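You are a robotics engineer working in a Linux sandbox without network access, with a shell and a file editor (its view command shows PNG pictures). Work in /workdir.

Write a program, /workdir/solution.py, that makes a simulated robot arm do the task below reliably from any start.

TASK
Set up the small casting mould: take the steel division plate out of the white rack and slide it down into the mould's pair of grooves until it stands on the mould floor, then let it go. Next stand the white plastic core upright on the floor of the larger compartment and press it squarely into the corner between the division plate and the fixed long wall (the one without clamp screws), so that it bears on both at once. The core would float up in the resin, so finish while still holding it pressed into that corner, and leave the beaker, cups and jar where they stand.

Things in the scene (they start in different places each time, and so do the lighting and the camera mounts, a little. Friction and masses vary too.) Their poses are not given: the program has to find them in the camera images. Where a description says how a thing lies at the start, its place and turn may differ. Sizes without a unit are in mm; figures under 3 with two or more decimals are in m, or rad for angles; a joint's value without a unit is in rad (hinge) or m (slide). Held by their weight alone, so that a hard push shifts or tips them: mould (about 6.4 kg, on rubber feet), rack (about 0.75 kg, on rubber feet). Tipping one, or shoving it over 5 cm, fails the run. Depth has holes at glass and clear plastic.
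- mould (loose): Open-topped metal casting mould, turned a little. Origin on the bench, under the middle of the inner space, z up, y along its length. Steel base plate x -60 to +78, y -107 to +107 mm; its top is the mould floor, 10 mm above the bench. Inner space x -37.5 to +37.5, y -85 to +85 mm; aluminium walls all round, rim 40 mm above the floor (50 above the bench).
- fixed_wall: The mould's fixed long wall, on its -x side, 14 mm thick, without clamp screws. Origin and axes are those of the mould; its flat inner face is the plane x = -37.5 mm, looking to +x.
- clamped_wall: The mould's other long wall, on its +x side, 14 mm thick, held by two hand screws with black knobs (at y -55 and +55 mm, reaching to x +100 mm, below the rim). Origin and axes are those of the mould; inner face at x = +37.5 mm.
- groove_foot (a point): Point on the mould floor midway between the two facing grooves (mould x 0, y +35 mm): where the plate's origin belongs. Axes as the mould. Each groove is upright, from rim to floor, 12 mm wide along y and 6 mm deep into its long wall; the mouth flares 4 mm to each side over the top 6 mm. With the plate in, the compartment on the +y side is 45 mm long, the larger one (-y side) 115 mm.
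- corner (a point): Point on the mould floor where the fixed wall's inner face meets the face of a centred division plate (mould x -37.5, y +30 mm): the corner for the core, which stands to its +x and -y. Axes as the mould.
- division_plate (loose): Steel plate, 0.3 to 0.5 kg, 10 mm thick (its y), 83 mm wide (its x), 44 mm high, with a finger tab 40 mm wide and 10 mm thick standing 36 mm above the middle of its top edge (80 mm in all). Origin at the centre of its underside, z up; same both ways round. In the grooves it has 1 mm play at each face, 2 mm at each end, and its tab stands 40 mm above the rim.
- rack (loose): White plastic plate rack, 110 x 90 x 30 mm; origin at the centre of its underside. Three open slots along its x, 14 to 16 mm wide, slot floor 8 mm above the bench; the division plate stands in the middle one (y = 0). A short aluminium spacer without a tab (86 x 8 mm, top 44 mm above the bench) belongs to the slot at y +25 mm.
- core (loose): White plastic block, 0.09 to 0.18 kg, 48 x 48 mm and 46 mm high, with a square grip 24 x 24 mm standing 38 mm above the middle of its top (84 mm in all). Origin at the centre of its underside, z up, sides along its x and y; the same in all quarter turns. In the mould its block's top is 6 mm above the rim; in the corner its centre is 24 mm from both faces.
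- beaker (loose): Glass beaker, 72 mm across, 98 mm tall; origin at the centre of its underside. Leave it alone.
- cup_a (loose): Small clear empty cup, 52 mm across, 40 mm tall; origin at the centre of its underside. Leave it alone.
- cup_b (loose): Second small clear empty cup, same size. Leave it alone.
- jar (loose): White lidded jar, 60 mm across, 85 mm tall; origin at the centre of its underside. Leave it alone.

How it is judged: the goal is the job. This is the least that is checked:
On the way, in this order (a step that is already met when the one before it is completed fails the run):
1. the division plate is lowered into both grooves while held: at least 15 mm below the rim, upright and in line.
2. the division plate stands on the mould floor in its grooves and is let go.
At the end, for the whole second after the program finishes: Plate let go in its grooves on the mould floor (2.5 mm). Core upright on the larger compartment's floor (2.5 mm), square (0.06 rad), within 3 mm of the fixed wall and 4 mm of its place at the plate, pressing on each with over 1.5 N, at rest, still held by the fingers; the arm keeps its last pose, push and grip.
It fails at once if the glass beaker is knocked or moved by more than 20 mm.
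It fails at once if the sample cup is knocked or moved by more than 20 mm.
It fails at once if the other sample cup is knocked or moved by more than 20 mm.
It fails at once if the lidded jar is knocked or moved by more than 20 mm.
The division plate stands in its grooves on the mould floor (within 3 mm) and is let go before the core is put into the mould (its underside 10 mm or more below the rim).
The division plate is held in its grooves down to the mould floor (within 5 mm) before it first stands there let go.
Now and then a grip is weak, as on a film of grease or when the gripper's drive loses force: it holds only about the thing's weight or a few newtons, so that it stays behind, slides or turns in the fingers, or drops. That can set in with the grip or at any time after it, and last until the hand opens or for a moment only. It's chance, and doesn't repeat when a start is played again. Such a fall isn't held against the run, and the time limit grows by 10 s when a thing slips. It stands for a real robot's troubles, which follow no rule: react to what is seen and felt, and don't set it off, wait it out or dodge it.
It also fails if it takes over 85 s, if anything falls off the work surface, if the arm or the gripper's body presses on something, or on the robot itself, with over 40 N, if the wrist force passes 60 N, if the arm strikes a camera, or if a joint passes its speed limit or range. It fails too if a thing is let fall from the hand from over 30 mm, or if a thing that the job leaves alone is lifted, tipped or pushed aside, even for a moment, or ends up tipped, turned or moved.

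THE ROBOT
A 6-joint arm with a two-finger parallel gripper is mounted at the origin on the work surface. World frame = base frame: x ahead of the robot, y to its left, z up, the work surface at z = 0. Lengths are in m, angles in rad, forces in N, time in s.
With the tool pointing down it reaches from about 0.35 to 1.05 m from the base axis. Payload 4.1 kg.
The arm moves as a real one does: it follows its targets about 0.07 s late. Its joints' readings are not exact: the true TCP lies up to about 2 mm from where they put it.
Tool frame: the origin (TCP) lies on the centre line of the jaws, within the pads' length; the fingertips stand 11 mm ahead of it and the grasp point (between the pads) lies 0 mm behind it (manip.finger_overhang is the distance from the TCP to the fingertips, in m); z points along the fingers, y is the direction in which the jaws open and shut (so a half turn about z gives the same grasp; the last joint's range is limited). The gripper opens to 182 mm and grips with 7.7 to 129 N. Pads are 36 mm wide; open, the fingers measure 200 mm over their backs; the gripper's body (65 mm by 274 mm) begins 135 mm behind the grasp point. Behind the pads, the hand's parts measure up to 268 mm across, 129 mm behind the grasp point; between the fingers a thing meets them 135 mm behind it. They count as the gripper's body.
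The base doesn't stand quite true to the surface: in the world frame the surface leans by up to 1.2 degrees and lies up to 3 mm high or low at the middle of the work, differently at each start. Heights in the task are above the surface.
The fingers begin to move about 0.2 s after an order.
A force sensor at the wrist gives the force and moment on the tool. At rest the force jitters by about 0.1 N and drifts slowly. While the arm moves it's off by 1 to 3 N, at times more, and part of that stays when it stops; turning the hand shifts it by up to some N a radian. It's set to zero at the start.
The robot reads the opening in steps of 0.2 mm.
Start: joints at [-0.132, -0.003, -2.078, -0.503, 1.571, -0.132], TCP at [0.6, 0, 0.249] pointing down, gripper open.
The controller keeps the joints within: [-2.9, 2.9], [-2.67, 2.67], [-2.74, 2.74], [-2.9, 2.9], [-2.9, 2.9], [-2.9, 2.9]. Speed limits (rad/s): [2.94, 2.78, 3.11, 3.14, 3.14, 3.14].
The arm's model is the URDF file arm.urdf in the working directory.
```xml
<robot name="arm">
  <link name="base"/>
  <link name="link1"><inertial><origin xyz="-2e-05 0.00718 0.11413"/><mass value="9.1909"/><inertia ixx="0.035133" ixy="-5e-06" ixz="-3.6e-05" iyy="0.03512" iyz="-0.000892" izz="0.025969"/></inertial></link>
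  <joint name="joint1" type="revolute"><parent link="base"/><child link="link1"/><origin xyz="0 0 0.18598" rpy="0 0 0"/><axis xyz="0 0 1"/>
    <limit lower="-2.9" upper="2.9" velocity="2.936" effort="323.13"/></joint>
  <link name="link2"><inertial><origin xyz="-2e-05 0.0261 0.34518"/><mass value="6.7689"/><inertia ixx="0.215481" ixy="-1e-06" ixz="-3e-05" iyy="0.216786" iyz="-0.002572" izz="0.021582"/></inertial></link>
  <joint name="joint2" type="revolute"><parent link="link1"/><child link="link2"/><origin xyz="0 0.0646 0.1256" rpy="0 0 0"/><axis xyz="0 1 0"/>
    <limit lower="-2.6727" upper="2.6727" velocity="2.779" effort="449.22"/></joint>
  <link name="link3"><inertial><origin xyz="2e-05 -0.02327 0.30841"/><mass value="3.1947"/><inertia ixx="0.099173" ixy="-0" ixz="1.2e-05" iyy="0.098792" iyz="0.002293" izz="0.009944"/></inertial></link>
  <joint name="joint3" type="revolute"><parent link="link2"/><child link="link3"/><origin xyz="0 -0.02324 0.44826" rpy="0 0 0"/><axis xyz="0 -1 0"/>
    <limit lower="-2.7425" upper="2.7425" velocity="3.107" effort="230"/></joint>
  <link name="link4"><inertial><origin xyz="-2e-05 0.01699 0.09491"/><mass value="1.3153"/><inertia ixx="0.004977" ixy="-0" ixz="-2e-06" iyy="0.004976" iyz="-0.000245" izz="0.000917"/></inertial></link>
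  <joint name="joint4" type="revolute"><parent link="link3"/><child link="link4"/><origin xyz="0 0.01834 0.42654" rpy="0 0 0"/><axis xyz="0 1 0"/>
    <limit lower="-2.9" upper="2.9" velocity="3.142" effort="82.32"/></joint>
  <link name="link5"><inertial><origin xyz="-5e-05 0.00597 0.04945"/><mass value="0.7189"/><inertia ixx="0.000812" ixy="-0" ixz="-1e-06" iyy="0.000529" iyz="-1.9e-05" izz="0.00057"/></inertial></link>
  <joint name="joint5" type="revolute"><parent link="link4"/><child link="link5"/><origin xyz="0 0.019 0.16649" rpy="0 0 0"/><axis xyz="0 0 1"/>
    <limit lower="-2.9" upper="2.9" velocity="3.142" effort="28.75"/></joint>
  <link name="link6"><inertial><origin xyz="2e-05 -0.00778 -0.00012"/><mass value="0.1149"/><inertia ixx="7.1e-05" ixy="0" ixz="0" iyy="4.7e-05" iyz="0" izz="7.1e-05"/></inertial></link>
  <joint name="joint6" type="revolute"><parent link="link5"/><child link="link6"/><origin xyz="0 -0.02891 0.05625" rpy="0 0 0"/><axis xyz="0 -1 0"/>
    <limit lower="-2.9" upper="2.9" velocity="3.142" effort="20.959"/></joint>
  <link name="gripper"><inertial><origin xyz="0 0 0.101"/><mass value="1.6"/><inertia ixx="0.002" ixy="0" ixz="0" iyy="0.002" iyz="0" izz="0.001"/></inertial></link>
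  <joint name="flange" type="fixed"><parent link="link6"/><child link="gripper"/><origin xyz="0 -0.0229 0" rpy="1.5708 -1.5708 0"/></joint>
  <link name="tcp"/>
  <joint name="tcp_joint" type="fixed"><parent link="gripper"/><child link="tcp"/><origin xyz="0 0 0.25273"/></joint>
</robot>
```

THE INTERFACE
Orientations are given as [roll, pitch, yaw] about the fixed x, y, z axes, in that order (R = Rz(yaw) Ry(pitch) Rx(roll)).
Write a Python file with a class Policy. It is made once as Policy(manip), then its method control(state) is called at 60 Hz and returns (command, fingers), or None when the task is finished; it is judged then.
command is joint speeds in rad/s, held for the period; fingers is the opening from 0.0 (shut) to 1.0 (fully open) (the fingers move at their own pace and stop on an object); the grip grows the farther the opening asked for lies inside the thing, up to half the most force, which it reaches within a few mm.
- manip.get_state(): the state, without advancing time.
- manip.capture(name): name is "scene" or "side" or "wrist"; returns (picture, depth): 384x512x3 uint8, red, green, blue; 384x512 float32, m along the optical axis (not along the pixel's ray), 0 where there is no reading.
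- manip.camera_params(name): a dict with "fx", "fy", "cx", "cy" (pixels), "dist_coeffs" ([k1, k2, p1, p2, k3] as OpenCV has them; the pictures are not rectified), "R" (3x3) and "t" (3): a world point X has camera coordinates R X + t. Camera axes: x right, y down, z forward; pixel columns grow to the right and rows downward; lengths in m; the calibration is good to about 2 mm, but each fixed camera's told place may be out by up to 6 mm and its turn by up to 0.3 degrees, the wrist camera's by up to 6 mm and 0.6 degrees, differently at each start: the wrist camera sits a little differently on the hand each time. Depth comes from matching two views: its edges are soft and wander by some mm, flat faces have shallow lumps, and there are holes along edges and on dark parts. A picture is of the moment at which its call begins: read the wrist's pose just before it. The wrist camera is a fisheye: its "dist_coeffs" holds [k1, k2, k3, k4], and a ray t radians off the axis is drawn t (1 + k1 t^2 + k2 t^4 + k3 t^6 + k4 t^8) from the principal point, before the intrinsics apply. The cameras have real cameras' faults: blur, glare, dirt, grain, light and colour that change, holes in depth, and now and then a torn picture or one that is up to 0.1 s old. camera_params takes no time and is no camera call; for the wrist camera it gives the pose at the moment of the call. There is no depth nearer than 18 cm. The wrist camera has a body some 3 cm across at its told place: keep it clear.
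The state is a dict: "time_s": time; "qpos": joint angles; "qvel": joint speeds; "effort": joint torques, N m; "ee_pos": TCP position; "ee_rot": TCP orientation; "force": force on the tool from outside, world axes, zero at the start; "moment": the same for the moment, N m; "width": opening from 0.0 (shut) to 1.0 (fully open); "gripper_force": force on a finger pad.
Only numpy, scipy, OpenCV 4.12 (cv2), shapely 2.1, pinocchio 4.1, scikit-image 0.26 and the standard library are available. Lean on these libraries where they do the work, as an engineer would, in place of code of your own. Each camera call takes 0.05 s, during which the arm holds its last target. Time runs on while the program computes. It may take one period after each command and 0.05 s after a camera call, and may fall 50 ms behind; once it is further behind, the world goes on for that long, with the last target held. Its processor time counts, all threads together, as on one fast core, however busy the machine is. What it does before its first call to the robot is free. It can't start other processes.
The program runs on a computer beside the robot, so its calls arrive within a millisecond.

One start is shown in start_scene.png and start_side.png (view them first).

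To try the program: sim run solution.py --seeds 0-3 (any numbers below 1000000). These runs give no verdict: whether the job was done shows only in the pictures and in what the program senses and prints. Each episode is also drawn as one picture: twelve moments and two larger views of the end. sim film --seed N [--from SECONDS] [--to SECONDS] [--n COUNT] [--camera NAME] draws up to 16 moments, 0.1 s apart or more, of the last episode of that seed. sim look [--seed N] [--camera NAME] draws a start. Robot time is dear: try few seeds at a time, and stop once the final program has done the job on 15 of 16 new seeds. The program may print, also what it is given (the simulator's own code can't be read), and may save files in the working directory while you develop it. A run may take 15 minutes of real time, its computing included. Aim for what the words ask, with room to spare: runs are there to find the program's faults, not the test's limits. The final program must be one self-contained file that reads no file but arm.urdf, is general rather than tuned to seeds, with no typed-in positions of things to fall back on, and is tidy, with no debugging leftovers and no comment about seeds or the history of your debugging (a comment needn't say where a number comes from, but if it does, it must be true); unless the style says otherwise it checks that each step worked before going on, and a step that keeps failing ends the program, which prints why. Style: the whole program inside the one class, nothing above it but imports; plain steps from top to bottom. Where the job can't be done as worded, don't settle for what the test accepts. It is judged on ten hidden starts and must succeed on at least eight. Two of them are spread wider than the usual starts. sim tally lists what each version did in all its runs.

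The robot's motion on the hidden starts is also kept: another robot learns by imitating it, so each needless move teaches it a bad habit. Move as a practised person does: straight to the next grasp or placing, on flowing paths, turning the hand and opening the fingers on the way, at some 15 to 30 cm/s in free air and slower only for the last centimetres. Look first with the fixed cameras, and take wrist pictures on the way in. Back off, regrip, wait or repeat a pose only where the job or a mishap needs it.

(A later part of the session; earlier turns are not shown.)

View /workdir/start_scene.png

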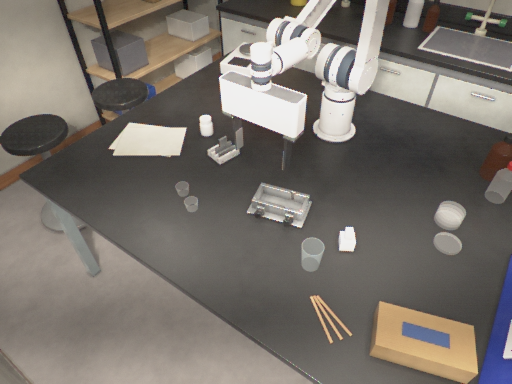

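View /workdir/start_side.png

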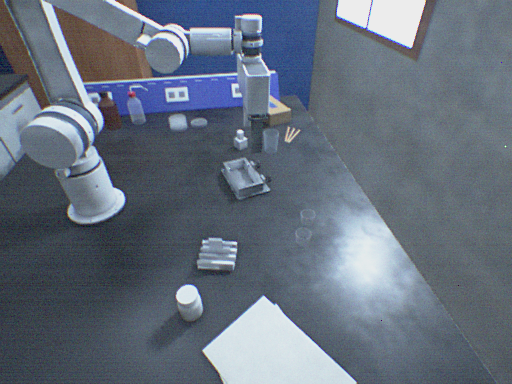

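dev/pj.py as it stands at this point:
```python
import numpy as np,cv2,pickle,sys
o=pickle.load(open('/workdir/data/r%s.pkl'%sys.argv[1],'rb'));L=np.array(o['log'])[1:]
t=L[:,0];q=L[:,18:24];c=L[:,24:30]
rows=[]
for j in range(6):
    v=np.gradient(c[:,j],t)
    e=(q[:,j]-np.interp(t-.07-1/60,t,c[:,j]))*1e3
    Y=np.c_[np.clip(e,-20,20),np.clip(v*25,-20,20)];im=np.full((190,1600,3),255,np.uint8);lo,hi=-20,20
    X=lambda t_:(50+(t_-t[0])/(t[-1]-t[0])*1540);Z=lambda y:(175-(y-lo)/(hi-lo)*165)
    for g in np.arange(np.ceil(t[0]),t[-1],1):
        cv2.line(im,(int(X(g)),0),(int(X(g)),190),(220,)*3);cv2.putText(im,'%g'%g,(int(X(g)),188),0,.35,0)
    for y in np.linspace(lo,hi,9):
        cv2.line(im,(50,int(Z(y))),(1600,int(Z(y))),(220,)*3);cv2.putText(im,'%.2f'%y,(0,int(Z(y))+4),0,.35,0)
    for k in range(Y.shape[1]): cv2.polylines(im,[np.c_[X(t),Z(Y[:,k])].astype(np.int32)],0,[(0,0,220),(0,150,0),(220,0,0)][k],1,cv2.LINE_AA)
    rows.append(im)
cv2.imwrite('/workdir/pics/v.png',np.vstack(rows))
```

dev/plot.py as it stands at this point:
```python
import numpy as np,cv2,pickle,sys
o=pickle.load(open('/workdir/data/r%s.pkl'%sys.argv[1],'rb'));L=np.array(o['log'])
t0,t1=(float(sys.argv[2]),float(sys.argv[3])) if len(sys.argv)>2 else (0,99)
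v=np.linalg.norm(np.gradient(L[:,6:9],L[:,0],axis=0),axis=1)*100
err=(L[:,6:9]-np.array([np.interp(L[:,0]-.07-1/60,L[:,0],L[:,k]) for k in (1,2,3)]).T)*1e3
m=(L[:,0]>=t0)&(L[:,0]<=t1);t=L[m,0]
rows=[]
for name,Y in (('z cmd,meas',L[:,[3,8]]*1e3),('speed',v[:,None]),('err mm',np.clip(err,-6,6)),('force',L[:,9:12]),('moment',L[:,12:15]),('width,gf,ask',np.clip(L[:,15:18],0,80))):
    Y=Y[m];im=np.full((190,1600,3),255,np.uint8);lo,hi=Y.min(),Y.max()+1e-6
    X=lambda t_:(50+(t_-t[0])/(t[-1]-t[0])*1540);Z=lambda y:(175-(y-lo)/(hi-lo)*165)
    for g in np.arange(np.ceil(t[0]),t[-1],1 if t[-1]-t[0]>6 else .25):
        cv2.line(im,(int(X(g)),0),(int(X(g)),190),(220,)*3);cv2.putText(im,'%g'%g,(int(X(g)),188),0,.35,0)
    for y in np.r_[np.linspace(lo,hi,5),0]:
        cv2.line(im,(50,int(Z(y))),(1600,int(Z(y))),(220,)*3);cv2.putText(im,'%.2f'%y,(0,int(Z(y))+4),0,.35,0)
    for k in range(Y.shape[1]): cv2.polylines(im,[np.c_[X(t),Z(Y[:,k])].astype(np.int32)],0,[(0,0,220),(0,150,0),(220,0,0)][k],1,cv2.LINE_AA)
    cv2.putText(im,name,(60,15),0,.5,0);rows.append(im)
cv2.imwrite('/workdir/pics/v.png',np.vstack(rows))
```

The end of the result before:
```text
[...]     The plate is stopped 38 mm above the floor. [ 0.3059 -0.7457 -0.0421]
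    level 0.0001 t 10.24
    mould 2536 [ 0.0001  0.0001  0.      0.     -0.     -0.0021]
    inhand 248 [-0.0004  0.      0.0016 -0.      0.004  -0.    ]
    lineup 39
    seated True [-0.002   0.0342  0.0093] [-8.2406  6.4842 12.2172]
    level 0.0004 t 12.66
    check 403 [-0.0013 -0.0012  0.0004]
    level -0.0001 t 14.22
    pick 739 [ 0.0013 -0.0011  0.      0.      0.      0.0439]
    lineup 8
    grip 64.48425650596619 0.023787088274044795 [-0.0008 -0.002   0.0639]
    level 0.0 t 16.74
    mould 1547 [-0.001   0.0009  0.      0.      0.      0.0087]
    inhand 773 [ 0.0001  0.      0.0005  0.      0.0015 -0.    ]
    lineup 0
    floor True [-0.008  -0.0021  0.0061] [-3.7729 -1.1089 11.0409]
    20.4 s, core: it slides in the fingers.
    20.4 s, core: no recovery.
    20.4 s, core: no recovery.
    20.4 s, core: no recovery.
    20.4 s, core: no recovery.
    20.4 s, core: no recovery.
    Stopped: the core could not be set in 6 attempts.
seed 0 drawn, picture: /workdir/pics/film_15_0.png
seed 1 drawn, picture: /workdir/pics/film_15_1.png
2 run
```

```bash
cd /workdir; python3 dev/pj.py 9003; cp pics/v.png pics/v2.png; python3 dev/plot.py 9003
```

View /workdir/pics/v.png

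View /workdir/pics/v2.png

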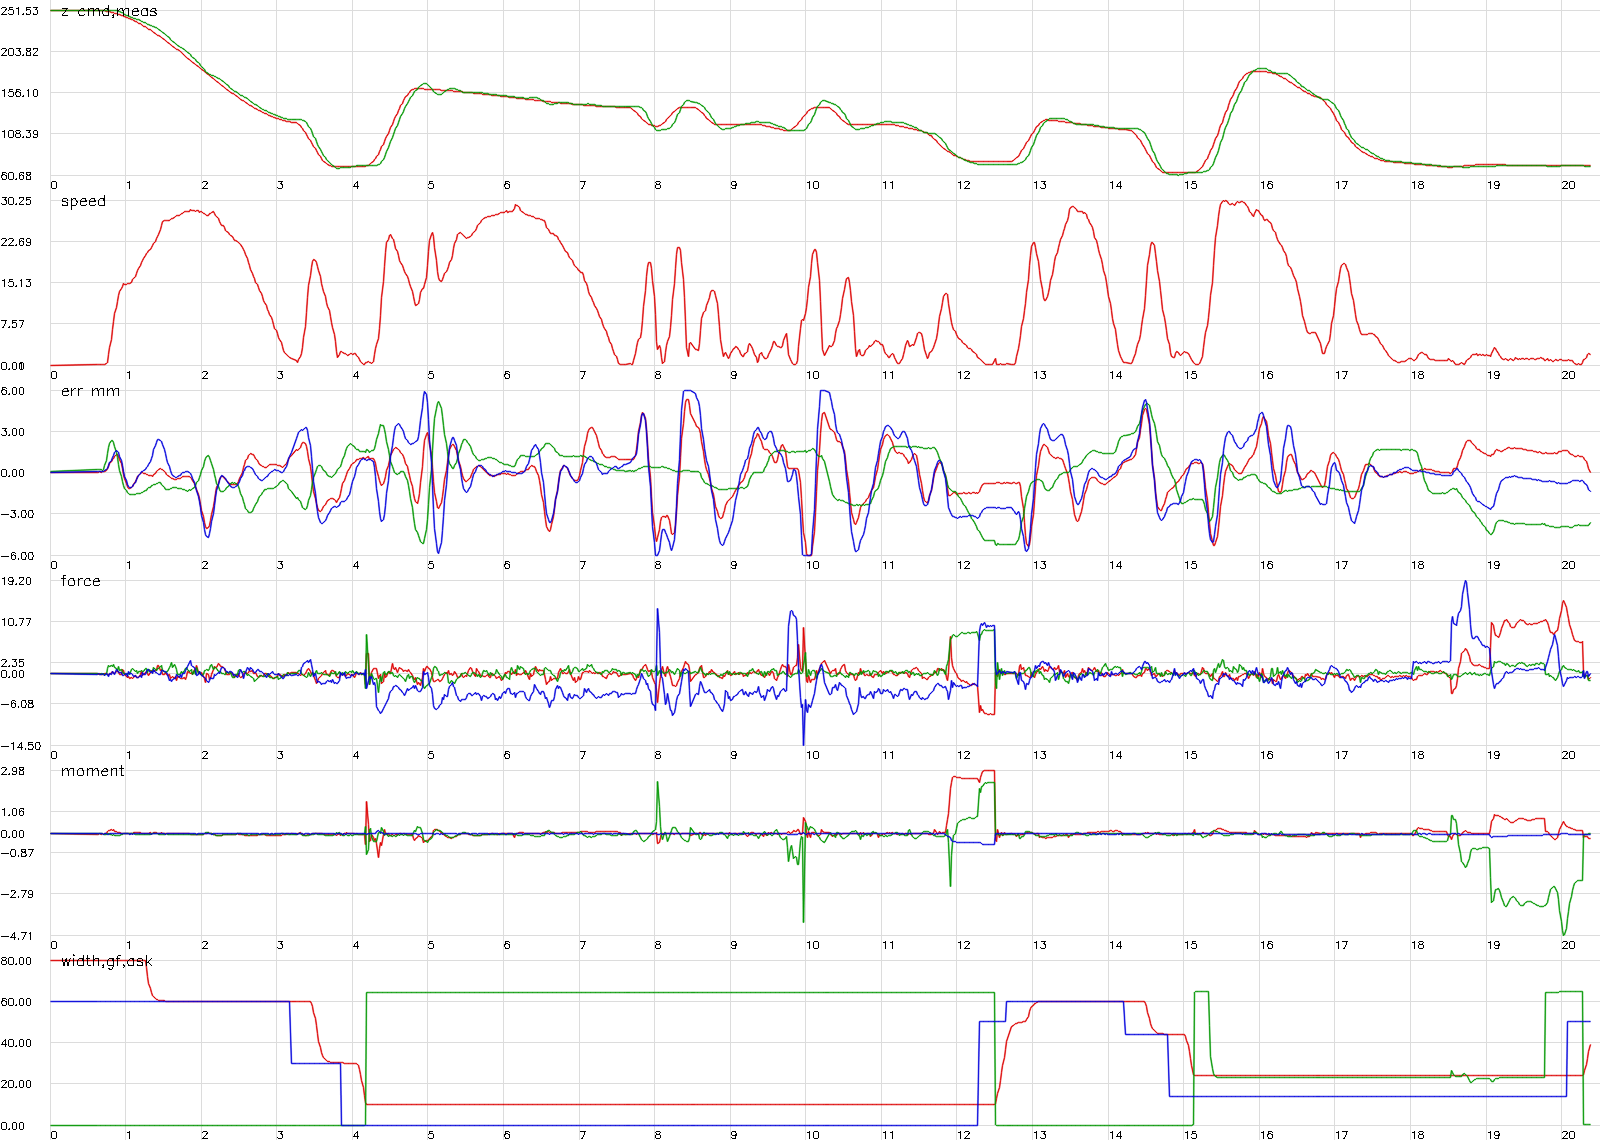

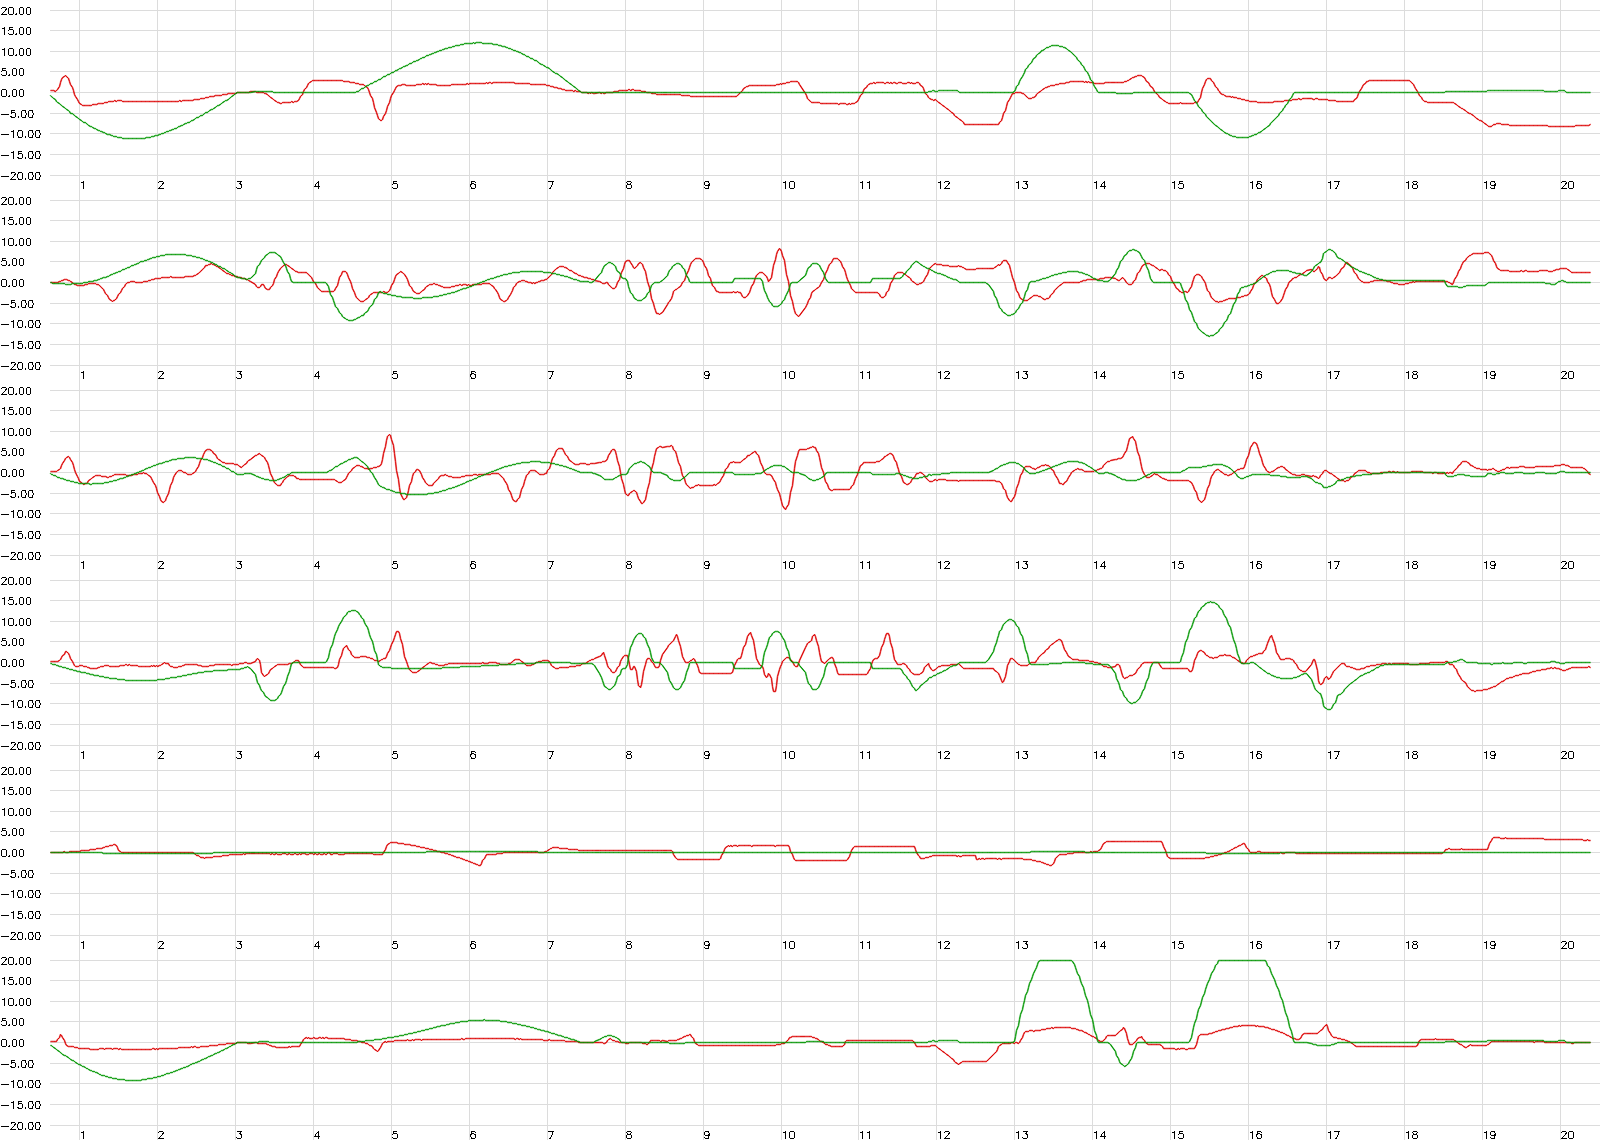

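```bash
cd /workdir; cat > dev/id.py <<'E'
import numpy as np, pickle, os
class Policy:
    def __init__(s,m):
        s.log=[];s.v=[]
        d=np.array([1,1,1,1,1,1.])
        for A,T,H in ((.15,.8,1.5),(-.15,.8,1.5),(.004,.3,1.5),(.06,.5,1.),(-.03,1.5,.5),(-.01,2,.5),(.02,2,.2),(-.1,1,0),(.1,.6,1)):
            u=(np.arange(round(T*60))+.5)/round(T*60)
            s.v+=[d*A*6*x*(1-x)/T*np.array([1,-1,1,1,1,1]) for x in u]+[d*0]*round(H*60)
        s.i=0
    def control(s,st):
        if s.i==len(s.v):
            pickle.dump(np.array(s.log),open('/workdir/data/id%d.pkl'%os.getpid(),'wb'));return None
        v=s.v[s.i];s.i+=1
        s.log.append(np.r_[st['time_s'],v,st['qpos'],st['qvel'],st['effort']])
        return v,1.
E
sim run dev/id.py --seeds 1-2; cat > dev/pid.py <<'E'
import numpy as np,cv2,pickle,glob,sys,pinocchio as pin
L=pickle.load(open(sorted(glob.glob('/workdir/data/id*'))[int(sys.argv[1])],'rb'))
m=pin.buildModelFromUrdf('/workdir/arm.urdf');d=m.createData()
t=L[:,0];q=L[:,7:13];c=q[0]+np.vstack([np.zeros(6),np.cumsum(L[:-1,1:7],0)/60])
tau=L[:,19:25]-np.array([pin.computeGeneralizedGravity(m,d,x).copy() for x in q]);tau-=tau[0]
print(np.diag(pin.crba(m,d,q[0])))
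rows=[]
for j in range(5):
    e=(q[:,j]-np.interp(t-.065,t,c[:,j]))*1e3
    sc=18/abs(tau[:,j]).max();print(j,1/sc)
    Y=np.c_[np.clip(e,-20,20),np.clip(L[:,1+j]*100,-20,20),tau[:,j]*sc];im=np.full((230,1800,3),255,np.uint8);lo,hi=-20,20
    X=lambda t_:(50+(t_-t[0])/(t[-1]-t[0])*1740);Z=lambda y:(215-(y-lo)/(hi-lo)*205)
    for g in np.arange(np.ceil(t[0]),t[-1],1):
        cv2.line(im,(int(X(g)),0),(int(X(g)),230),(220,)*3);cv2.putText(im,'%g'%g,(int(X(g)),228),0,.35,0)
    for y in np.linspace(lo,hi,9):
        cv2.line(im,(50,int(Z(y))),(1800,int(Z(y))),(220,)*3);cv2.putText(im,'%.2f'%y,(0,int(Z(y))+4),0,.35,0)
    for k in range(Y.shape[1]): cv2.polylines(im,[np.c_[X(t),Z(Y[:,k])].astype(np.int32)],0,[(0,0,220),(0,150,0),(220,0,0)][k],1,cv2.LINE_AA)
    rows.append(im)
cv2.imwrite('/workdir/pics/v.png',np.vstack(rows))
E
python3 dev/pid.py 1;python3 dev/pid.py 0
```

View /workdir/pics/v.png

```text
seed 1: ran (18.5 s)
  peaks (forces smoothed over 0.04 s; joint_speed as a share of its limit): {'wrist_N': 3.89, 'joint_speed': 0.11}
seed 2: ran (18.5 s)
  peaks (forces smoothed over 0.04 s; joint_speed as a share of its limit): {'wrist_N': 3.87, 'joint_speed': 0.11}
seed 1 drawn, picture: /workdir/pics/film_17_1.png
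seed 2 drawn, picture: /workdir/pics/film_17_2.png
2 run
[1.58467097e+00 2.92661860e+00 1.85591238e+00 1.75846460e-01
 4.01827311e-02 1.04700170e-03]
0 3.3554021519034856
1 3.82978053121823
2 2.3275926675823095
3 0.40230346474881085
4 0.1844634521006552
[1.58463497e+00 2.92656616e+00 1.85590989e+00 1.75846460e-01
 4.01827311e-02 1.04700170e-03]
0 3.3594278702320435
1 3.8326967109907852
2 2.329543660154606
3 0.4037080499687724
4 0.18311033215221953
```

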